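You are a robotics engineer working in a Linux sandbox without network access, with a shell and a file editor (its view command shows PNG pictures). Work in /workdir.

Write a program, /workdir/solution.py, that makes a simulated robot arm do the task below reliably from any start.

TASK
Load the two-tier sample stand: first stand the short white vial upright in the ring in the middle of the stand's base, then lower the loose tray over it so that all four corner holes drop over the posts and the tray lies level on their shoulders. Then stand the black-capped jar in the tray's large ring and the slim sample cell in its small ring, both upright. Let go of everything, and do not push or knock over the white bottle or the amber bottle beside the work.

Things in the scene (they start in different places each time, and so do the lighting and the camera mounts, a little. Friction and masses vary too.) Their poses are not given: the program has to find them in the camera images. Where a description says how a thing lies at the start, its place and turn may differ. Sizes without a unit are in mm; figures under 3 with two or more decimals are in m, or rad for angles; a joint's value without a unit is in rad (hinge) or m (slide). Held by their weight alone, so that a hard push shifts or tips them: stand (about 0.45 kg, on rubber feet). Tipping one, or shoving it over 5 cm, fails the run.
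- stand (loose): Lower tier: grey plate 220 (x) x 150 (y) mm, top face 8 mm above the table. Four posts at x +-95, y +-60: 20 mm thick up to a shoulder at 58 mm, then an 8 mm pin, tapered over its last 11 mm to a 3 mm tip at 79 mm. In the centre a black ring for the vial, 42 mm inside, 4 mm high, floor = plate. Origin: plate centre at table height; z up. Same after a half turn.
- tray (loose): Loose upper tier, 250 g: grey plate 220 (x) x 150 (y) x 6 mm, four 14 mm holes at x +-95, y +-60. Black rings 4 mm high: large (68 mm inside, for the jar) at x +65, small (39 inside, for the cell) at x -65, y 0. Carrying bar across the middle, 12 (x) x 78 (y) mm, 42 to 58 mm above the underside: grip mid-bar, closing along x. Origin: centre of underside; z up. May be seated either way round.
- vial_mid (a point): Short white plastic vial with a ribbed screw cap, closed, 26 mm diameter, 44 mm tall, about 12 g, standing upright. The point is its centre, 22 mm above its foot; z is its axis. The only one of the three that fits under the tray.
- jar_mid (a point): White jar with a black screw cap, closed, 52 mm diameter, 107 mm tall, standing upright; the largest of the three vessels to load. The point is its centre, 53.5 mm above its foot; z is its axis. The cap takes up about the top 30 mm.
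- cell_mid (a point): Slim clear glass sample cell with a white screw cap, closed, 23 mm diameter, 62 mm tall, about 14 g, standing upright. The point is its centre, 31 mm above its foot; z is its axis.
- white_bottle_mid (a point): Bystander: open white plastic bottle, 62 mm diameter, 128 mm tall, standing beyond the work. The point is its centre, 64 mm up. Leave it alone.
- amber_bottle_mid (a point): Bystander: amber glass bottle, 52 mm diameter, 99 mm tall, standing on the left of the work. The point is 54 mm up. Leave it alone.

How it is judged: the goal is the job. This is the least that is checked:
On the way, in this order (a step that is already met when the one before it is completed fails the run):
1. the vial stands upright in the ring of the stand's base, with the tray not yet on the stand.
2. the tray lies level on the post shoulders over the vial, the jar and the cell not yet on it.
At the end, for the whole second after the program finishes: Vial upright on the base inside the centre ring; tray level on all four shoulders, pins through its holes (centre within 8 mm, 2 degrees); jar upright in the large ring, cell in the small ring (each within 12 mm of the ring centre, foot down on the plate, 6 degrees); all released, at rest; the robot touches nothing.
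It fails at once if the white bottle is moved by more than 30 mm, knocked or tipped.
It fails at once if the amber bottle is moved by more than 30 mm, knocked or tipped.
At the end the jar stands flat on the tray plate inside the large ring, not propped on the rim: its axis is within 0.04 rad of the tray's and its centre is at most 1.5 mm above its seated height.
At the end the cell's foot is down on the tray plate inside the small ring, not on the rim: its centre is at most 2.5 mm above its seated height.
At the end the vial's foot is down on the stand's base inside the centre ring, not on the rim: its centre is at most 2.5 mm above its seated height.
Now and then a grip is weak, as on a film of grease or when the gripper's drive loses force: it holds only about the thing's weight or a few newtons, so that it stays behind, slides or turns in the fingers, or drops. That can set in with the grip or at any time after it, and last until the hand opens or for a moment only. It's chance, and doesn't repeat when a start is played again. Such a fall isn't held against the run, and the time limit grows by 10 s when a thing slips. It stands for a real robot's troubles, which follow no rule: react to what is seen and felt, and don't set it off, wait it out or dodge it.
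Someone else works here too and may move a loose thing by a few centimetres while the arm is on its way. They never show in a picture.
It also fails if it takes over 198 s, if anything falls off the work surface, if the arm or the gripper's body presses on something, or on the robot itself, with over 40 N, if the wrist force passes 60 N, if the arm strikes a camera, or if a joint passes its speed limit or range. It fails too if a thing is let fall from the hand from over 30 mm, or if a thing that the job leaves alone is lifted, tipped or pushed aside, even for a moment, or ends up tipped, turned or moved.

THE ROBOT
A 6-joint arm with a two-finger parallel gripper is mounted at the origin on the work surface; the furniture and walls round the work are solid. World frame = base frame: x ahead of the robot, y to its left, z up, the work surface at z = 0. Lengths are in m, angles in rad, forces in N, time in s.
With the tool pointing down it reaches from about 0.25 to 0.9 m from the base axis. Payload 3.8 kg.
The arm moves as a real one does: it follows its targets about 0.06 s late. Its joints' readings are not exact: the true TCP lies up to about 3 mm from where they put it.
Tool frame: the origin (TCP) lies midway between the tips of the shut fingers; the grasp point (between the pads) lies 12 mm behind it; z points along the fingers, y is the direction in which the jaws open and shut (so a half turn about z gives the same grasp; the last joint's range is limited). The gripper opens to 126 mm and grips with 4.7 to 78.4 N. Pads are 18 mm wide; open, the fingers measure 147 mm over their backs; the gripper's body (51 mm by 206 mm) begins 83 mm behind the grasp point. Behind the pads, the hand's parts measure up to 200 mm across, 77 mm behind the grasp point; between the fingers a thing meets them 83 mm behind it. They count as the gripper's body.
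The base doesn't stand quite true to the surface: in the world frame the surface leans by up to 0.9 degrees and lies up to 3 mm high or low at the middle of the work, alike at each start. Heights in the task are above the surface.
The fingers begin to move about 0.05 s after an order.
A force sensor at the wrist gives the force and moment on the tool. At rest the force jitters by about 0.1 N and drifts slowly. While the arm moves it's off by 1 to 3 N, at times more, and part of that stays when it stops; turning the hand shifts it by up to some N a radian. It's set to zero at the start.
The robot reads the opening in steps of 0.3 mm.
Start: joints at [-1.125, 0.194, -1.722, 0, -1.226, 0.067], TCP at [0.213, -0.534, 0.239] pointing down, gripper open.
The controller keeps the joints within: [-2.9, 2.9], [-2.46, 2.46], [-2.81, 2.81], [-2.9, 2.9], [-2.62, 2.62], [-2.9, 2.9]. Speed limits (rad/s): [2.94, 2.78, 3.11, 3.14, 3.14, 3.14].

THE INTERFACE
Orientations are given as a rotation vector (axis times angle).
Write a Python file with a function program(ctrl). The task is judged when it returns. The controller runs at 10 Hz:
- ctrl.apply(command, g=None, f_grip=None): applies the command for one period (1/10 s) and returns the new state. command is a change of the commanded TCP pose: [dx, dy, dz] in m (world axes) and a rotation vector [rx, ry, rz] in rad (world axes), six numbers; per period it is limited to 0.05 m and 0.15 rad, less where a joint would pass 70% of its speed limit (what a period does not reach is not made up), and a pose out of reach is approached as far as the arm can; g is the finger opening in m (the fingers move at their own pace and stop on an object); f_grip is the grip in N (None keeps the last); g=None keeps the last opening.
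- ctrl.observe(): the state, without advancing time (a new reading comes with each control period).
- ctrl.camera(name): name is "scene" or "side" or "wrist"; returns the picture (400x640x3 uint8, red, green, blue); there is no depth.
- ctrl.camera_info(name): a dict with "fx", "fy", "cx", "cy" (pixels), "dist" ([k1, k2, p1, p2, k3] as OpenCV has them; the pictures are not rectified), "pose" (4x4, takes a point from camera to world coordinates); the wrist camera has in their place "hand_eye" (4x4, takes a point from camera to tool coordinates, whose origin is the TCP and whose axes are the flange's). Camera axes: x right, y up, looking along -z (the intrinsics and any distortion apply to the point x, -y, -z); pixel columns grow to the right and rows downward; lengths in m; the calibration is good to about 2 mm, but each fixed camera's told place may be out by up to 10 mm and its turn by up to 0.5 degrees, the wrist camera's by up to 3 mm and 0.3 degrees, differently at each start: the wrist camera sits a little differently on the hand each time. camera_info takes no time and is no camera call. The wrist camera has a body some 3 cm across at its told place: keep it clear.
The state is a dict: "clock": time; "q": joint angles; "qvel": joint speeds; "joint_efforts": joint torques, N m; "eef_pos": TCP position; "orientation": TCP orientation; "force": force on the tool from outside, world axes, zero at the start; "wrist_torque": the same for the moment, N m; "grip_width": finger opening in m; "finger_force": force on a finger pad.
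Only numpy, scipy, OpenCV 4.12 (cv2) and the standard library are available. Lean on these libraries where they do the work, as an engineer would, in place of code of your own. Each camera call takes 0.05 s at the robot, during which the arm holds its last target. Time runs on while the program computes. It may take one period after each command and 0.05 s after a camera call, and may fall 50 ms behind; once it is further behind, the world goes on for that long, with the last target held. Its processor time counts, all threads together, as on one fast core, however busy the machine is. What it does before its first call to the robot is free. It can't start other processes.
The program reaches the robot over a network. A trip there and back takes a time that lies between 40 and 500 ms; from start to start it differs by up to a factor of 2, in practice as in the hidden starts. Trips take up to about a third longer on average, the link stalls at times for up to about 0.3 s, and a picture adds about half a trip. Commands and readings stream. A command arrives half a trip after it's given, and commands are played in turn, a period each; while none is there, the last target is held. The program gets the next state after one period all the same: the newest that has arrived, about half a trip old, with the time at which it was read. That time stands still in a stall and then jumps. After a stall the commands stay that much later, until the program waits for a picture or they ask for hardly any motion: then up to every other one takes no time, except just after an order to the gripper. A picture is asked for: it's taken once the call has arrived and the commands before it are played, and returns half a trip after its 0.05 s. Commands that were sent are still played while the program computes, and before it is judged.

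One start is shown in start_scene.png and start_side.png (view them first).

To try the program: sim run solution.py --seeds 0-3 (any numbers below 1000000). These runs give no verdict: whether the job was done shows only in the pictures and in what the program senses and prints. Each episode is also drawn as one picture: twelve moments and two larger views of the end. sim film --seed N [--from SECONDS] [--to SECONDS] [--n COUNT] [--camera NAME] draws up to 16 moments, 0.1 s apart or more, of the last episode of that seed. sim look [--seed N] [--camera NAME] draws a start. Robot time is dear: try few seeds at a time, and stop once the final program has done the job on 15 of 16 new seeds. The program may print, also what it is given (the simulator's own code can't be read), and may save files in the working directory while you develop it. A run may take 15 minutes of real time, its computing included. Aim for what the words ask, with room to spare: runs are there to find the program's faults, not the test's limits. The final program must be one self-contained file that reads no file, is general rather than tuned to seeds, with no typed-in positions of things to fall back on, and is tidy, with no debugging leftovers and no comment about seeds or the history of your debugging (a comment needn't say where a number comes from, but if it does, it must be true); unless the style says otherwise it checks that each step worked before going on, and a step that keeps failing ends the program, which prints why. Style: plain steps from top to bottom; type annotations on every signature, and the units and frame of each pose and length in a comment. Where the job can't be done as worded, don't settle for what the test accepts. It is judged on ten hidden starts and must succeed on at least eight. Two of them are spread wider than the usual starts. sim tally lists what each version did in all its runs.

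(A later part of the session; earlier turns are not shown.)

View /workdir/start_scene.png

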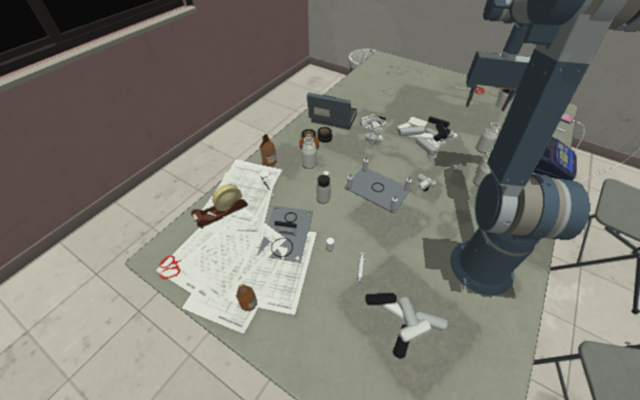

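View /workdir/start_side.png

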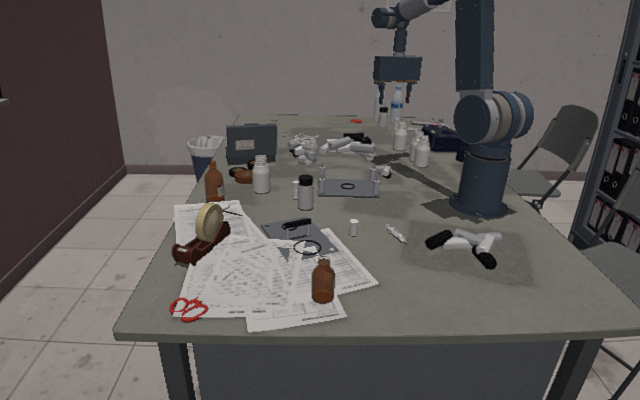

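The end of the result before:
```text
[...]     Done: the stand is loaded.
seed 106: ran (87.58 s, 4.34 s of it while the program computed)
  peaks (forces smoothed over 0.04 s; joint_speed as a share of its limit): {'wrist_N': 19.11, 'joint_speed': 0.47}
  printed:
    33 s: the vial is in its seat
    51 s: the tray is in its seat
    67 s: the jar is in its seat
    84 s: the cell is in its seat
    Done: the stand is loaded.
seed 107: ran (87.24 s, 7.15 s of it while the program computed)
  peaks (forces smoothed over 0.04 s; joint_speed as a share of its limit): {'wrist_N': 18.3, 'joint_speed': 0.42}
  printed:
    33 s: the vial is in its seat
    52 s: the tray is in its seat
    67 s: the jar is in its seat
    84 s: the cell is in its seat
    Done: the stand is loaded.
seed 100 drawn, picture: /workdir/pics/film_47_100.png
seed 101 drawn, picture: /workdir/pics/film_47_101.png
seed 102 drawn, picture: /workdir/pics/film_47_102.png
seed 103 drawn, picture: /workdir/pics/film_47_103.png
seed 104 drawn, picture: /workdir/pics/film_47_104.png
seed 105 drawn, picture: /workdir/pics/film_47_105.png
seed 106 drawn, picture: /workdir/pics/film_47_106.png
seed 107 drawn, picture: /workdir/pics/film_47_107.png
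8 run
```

```bash
cd /workdir; sim run solution.py --seeds 108-115; cat > dev/ends.py <<'E'
import cv2,numpy as np,glob,sys
ims=[]
for s in range(int(sys.argv[1]),int(sys.argv[2])+1):
    im=cv2.imread(sorted(glob.glob(f'pics/film_*_{s}.png'),key=lambda f:int(f.split('_')[1]))[-1])
    a=im[675:,:600]; b=cv2.resize(im[760:1060,730:1080],(400,450*1),interpolation=cv2.INTER_CUBIC)
    ims.append(cv2.putText(cv2.convertScaleAbs(np.hstack([a,b]),alpha=1.35),str(s),(10,50),0,1,(0,0,255),2))
cv2.imwrite(sys.argv[3],np.vstack([np.hstack(ims[i:i+2]) for i in range(0,len(ims),2)]))
E
python3 dev/ends.py 100 107 dev/e1.png; python3 dev/ends.py 108 115 dev/e2.png
```

View /workdir/dev/e1.png

View /workdir/dev/e2.png

```text
seed 108: ran (91.73 s, 5.33 s of it while the program computed)
  peaks (forces smoothed over 0.04 s; joint_speed as a share of its limit): {'wrist_N': 19.79, 'joint_speed': 0.5}; upsets: ['vial was moved 27 mm at 18.0 s']
  printed:
    35 s: the vial is in its seat
    54 s: the tray is in its seat
    70 s: the jar is in its seat
    88 s: the cell is in its seat
    Done: the stand is loaded.
seed 109: ran (88.27 s, 5.34 s of it while the program computed)
  peaks (forces smoothed over 0.04 s; joint_speed as a share of its limit): {'wrist_N': 16.78, 'joint_speed': 0.47}
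  printed:
    33 s: the vial is in its seat
    52 s: the tray is in its seat
    68 s: the jar is in its seat
    85 s: the cell is in its seat
    Done: the stand is loaded.
seed 110: ran (87.19 s, 5.58 s of it while the program computed)
  peaks (forces smoothed over 0.04 s; joint_speed as a share of its limit): {'wrist_N': 14.17, 'joint_speed': 0.44}
  printed:
    32 s: the vial is in its seat
    50 s: the tray is in its seat
    66 s: the jar is in its seat
    84 s: the cell is in its seat
    Done: the stand is loaded.
seed 111: ran (87.58 s, 5.93 s of it while the program computed)
  peaks (forces smoothed over 0.04 s; joint_speed as a share of its limit): {'wrist_N': 19.48, 'joint_speed': 0.41}
  printed:
    33 s: the vial is in its seat
    51 s: the tray is in its seat
    67 s: the jar is in its seat
    84 s: the cell is in its seat
    Done: the stand is loaded.
seed 112: ran (94.4 s, 6.4 s of it while the program computed)
  peaks (forces smoothed over 0.04 s; joint_speed as a share of its limit): {'wrist_N': 19.48, 'joint_speed': 0.47}
  printed:
    36 s: the vial is in its seat
    56 s: the tray is in its seat
    72 s: the jar is in its seat
    91 s: the cell is in its seat
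    Done: the stand is loaded.
seed 113: ran (91.17 s, 5.15 s of it while the program computed)
  peaks (forces smoothed over 0.04 s; joint_speed as a share of its limit): {'wrist_N': 21.72, 'joint_speed': 0.42}
  printed:
    32 s: the vial is in its seat
    52 s: the tray is in its seat
    68 s: the jar is in its seat
    88 s: the cell is in its seat
    Done: the stand is loaded.
seed 114: ran (88.29 s, 4.44 s of it while the program computed)
  peaks (forces smoothed over 0.04 s; joint_speed as a share of its limit): {'wrist_N': 13.95, 'joint_speed': 0.44}
  printed:
    31 s: the vial is in its seat
    50 s: the tray is in its seat
    68 s: the jar is in its seat
    85 s: the cell is in its seat
    Done: the stand is loaded.
seed 115: ran (98.43 s, 5.03 s of it while the program computed)
  peaks (forces smoothed over 0.04 s; joint_speed as a share of its limit): {'wrist_N': 18.32, 'joint_speed': 0.48}
  printed:
    30 s: the vial is in its seat
    40 s: the grip on the tray did not hold
    56 s: the tray is in its seat
    64 s: the grip on the jar did not hold
    79 s: the jar is in its seat
    95 s: the cell is in its seat
    Done: the stand is loaded.
seed 108 drawn, picture: /workdir/pics/film_55_108.png
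seed 109 drawn, picture: /workdir/pics/film_55_109.png
seed 110 drawn, picture: /workdir/pics/film_55_110.png
seed 111 drawn, picture: /workdir/pics/film_55_111.png
seed 112 drawn, picture: /workdir/pics/film_55_112.png
seed 113 drawn, picture: /workdir/pics/film_55_113.png
seed 114 drawn, picture: /workdir/pics/film_55_114.png
seed 115 drawn, picture: /workdir/pics/film_55_115.png
8 run
```

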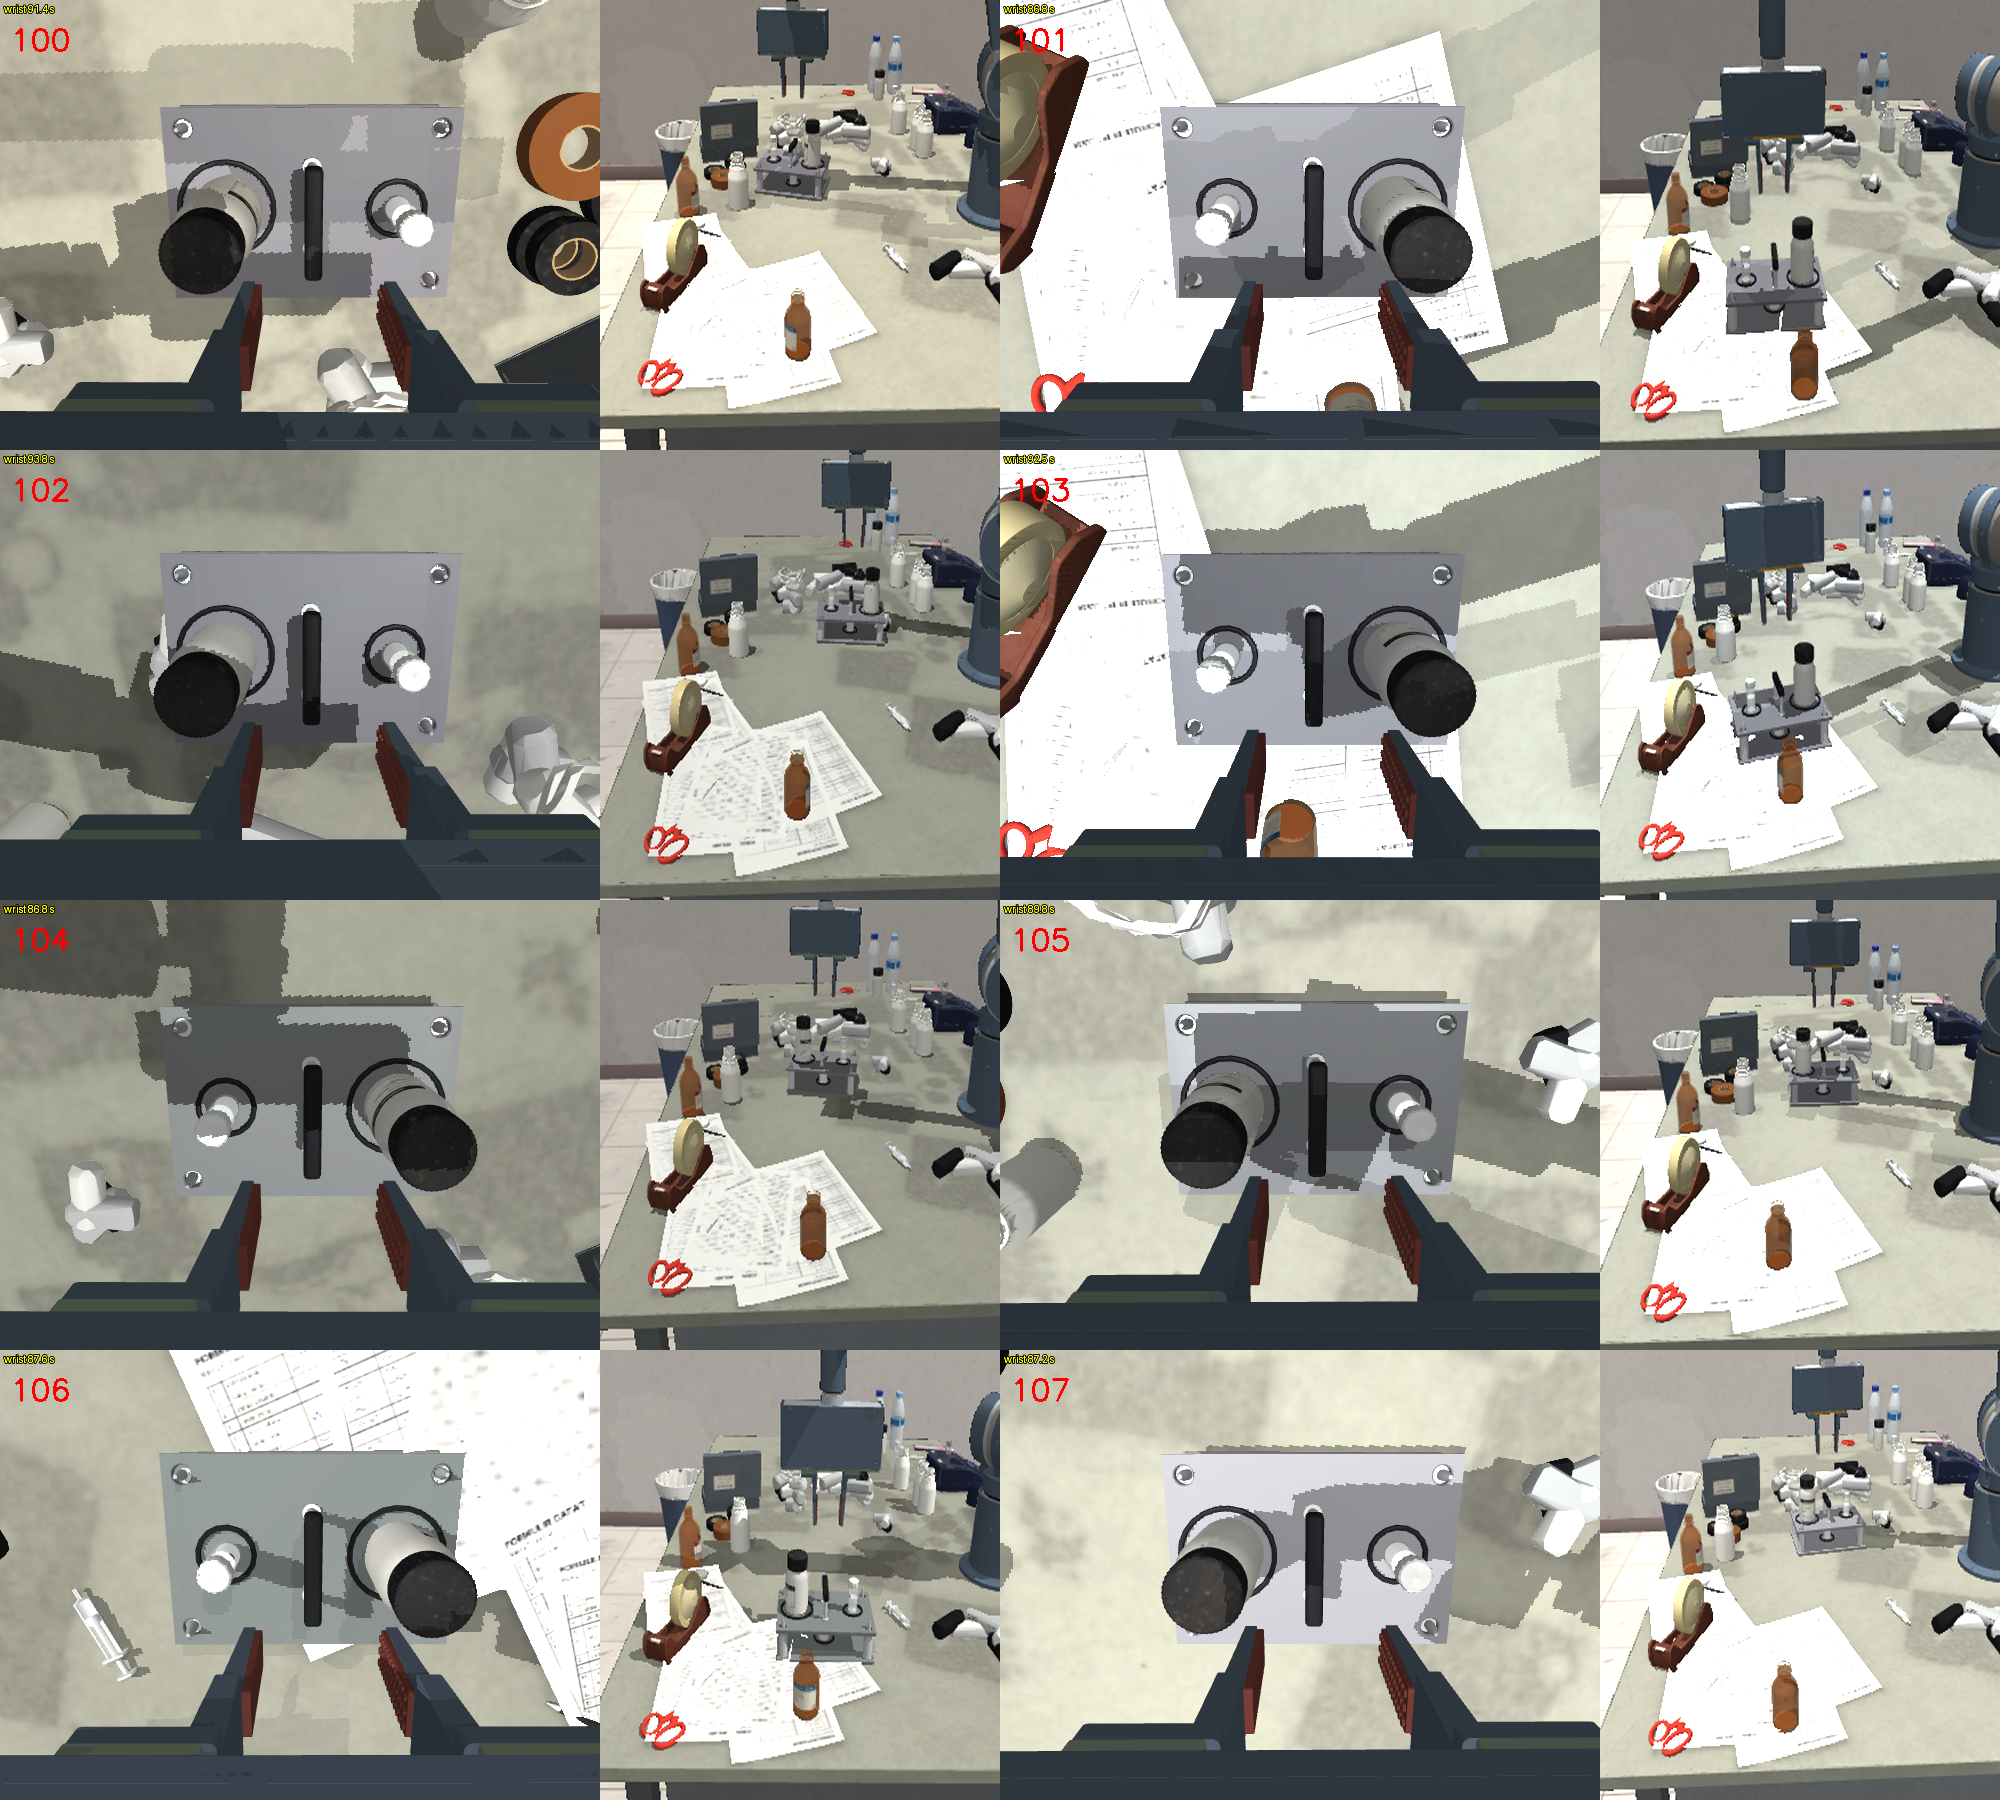

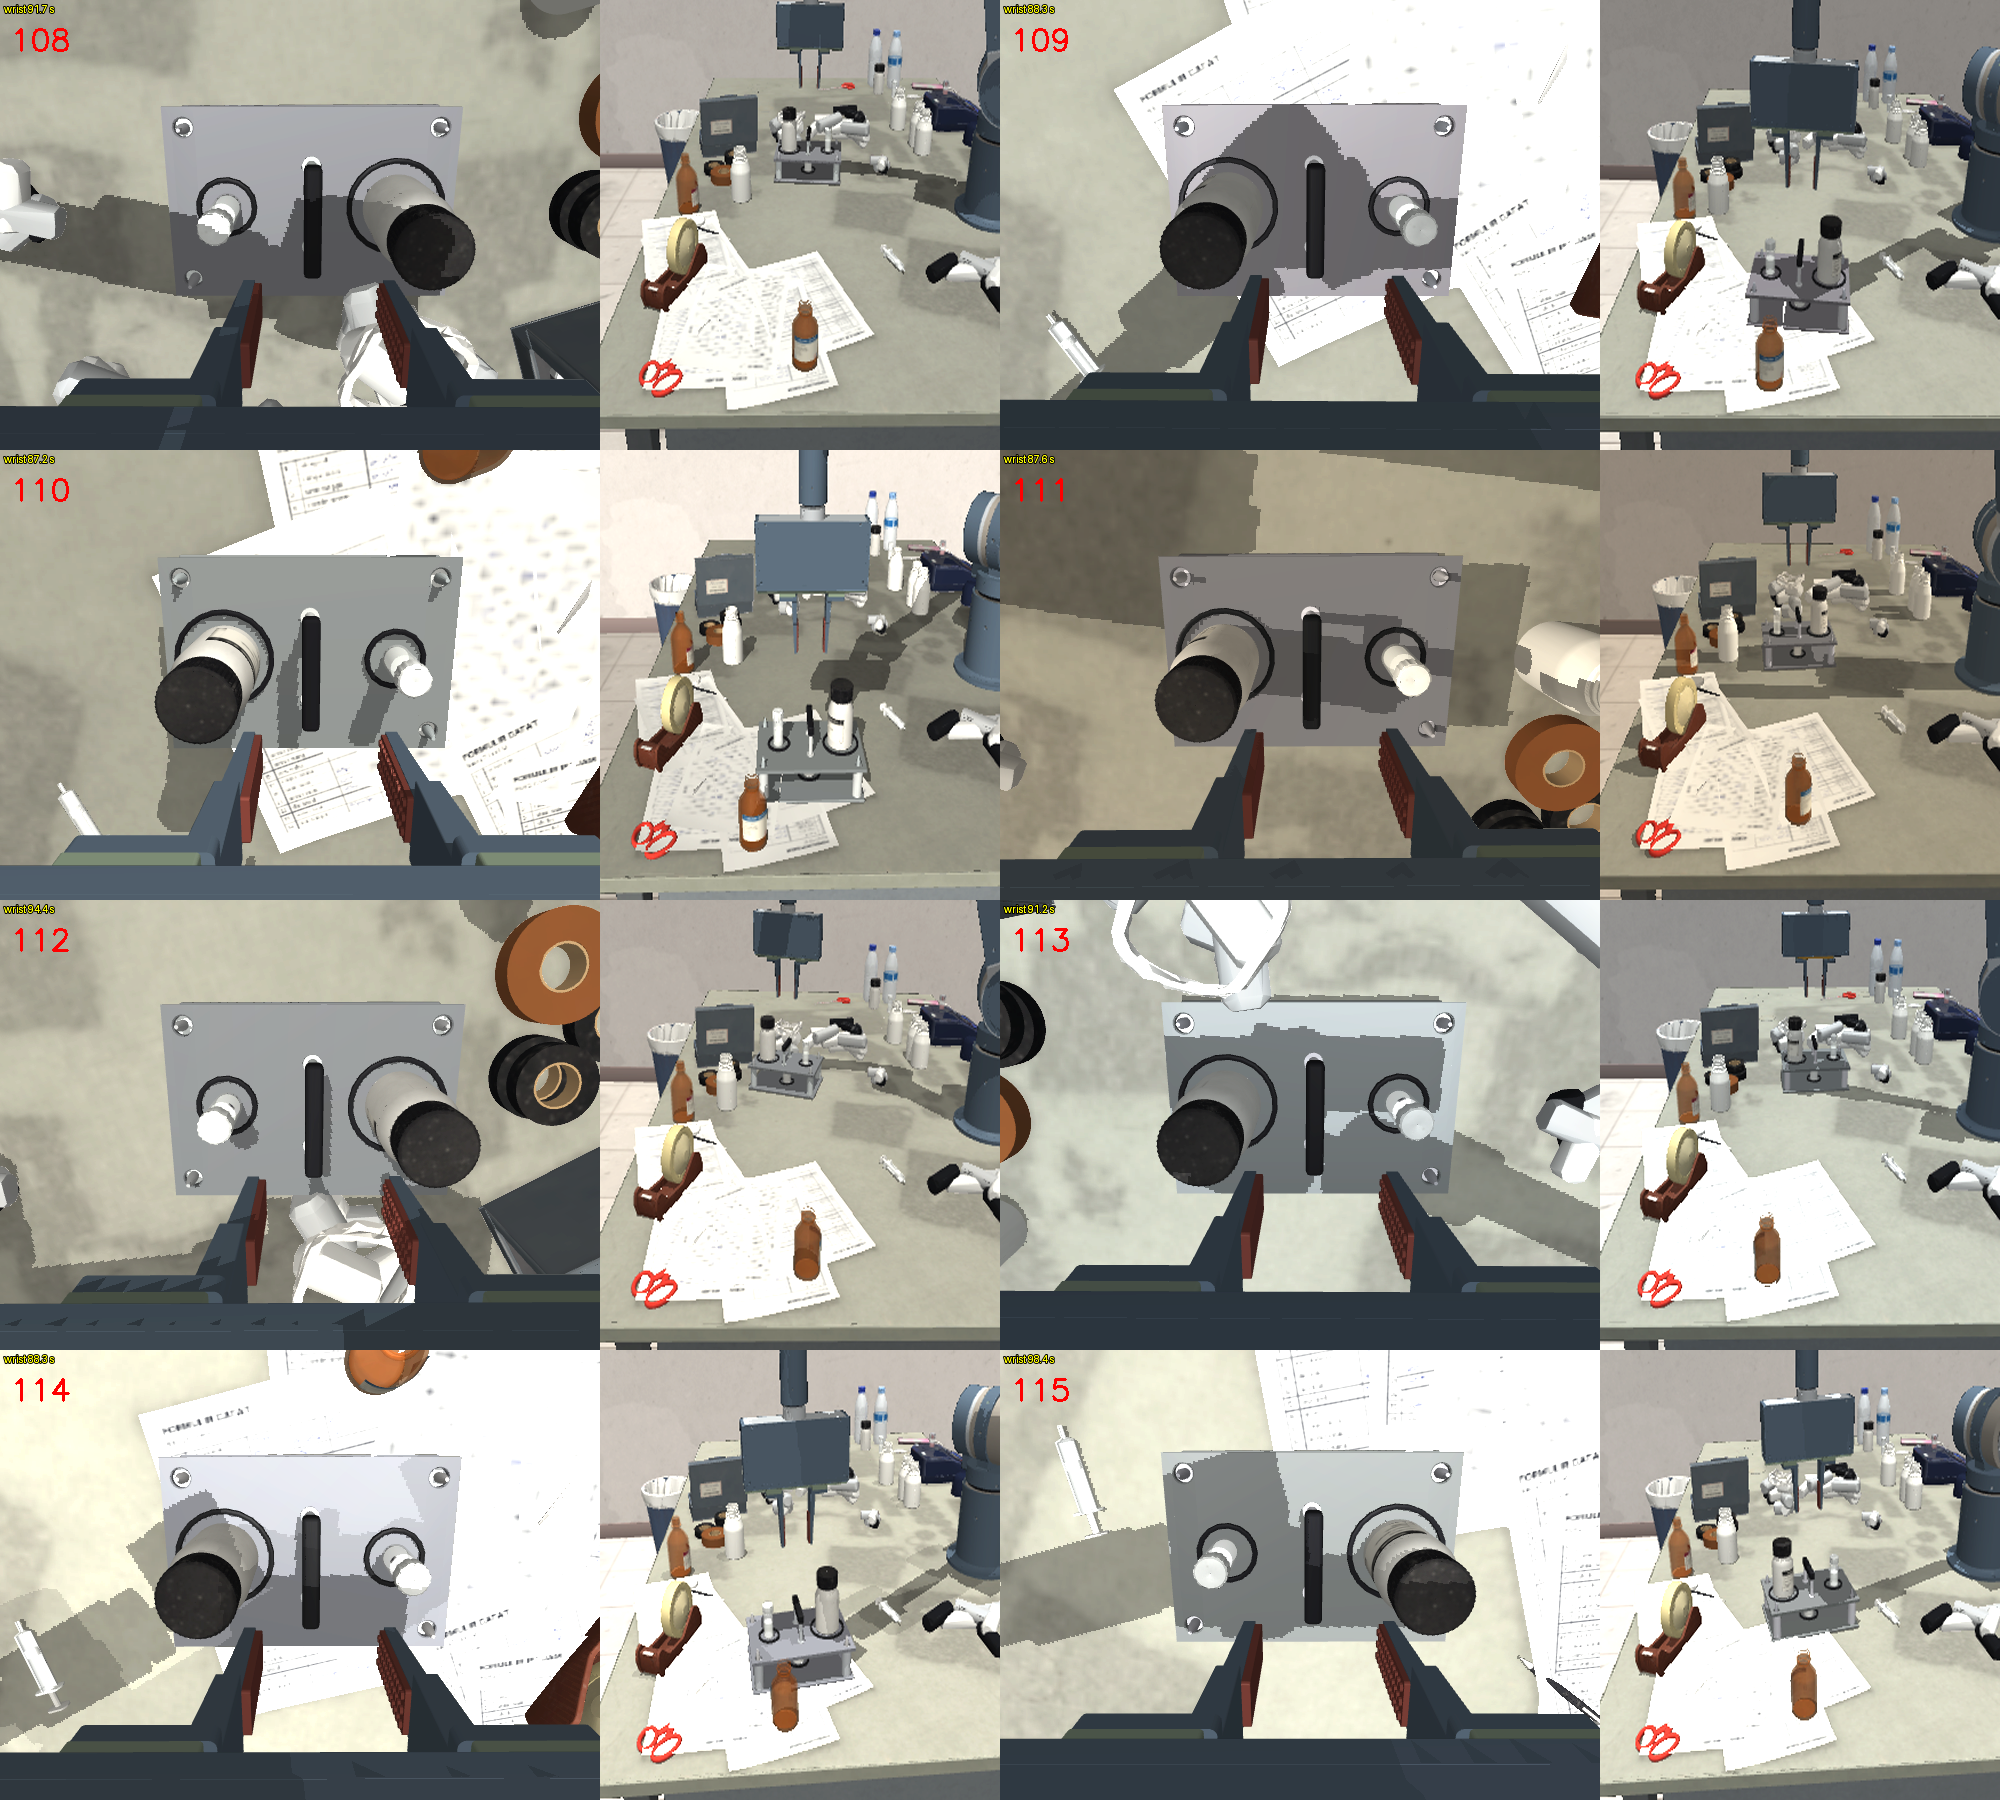

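```bash
cd /workdir && sim tally; python3 -m py_compile solution.py && echo compiled; wc -l solution.py; grep -n -i -E "seed|debug|open\(|imwrite|np\.save|np\.load" solution.py
```

```text
versions 1-9: 27 runs
version 10, dev/devsol.py: 1 runs, on seeds 3; peak wrist force 30 N, highest fall 203 mm, largest shift of a thing to be left alone 0 mm
version 11, dev/devsol.py: 1 runs, on seeds 7; peak wrist force 12 N, highest fall 100 mm, largest shift of a thing to be left alone 0 mm
version 12, dev/devsol.py: 1 runs, on seeds 8; peak wrist force 19 N, highest fall 32 mm, largest shift of a thing to be left alone 0 mm
version 13, dev/devsol.py: 1 runs, on seeds 7; peak wrist force 26 N, highest fall 100 mm, largest shift of a thing to be left alone 0 mm
version 14, dev/devsol.py: 1 runs, on seeds 9; peak wrist force 17 N, highest fall 114 mm, largest shift of a thing to be left alone 0 mm
version 15, dev/devsol.py: 1 runs, on seeds 10; peak wrist force 31 N, highest fall 71 mm, largest shift of a thing to be left alone 0 mm
version 16, dev/devsol.py: 1 runs, on seeds 9; peak wrist force 18 N, highest fall 98 mm, largest shift of a thing to be left alone 0 mm
version 17, dev/devsol.py: 2 runs, on seeds 11-12; peak wrist force 19 N, highest fall 0 mm, largest shift of a thing to be left alone 0 mm
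version 18, dev/devsol.py: 1 runs, on seeds 9; peak wrist force 17 N, highest fall 105 mm, largest shift of a thing to be left alone 0 mm
version 19, dev/devsol.py: 1 runs, on seeds 13; peak wrist force 32 N, highest fall 40 mm, largest shift of a thing to be left alone 0 mm
version 20, dev/devsol.py: 1 runs, on seeds 9; peak wrist force 18 N, highest fall 93 mm, largest shift of a thing to be left alone 0 mm
version 21, solution.py as it stands: 16 runs, on seeds 100-115; peak wrist force 26 N, highest fall 0 mm, largest shift of a thing to be left alone 0 mm
compiled
1129 solution.py
```

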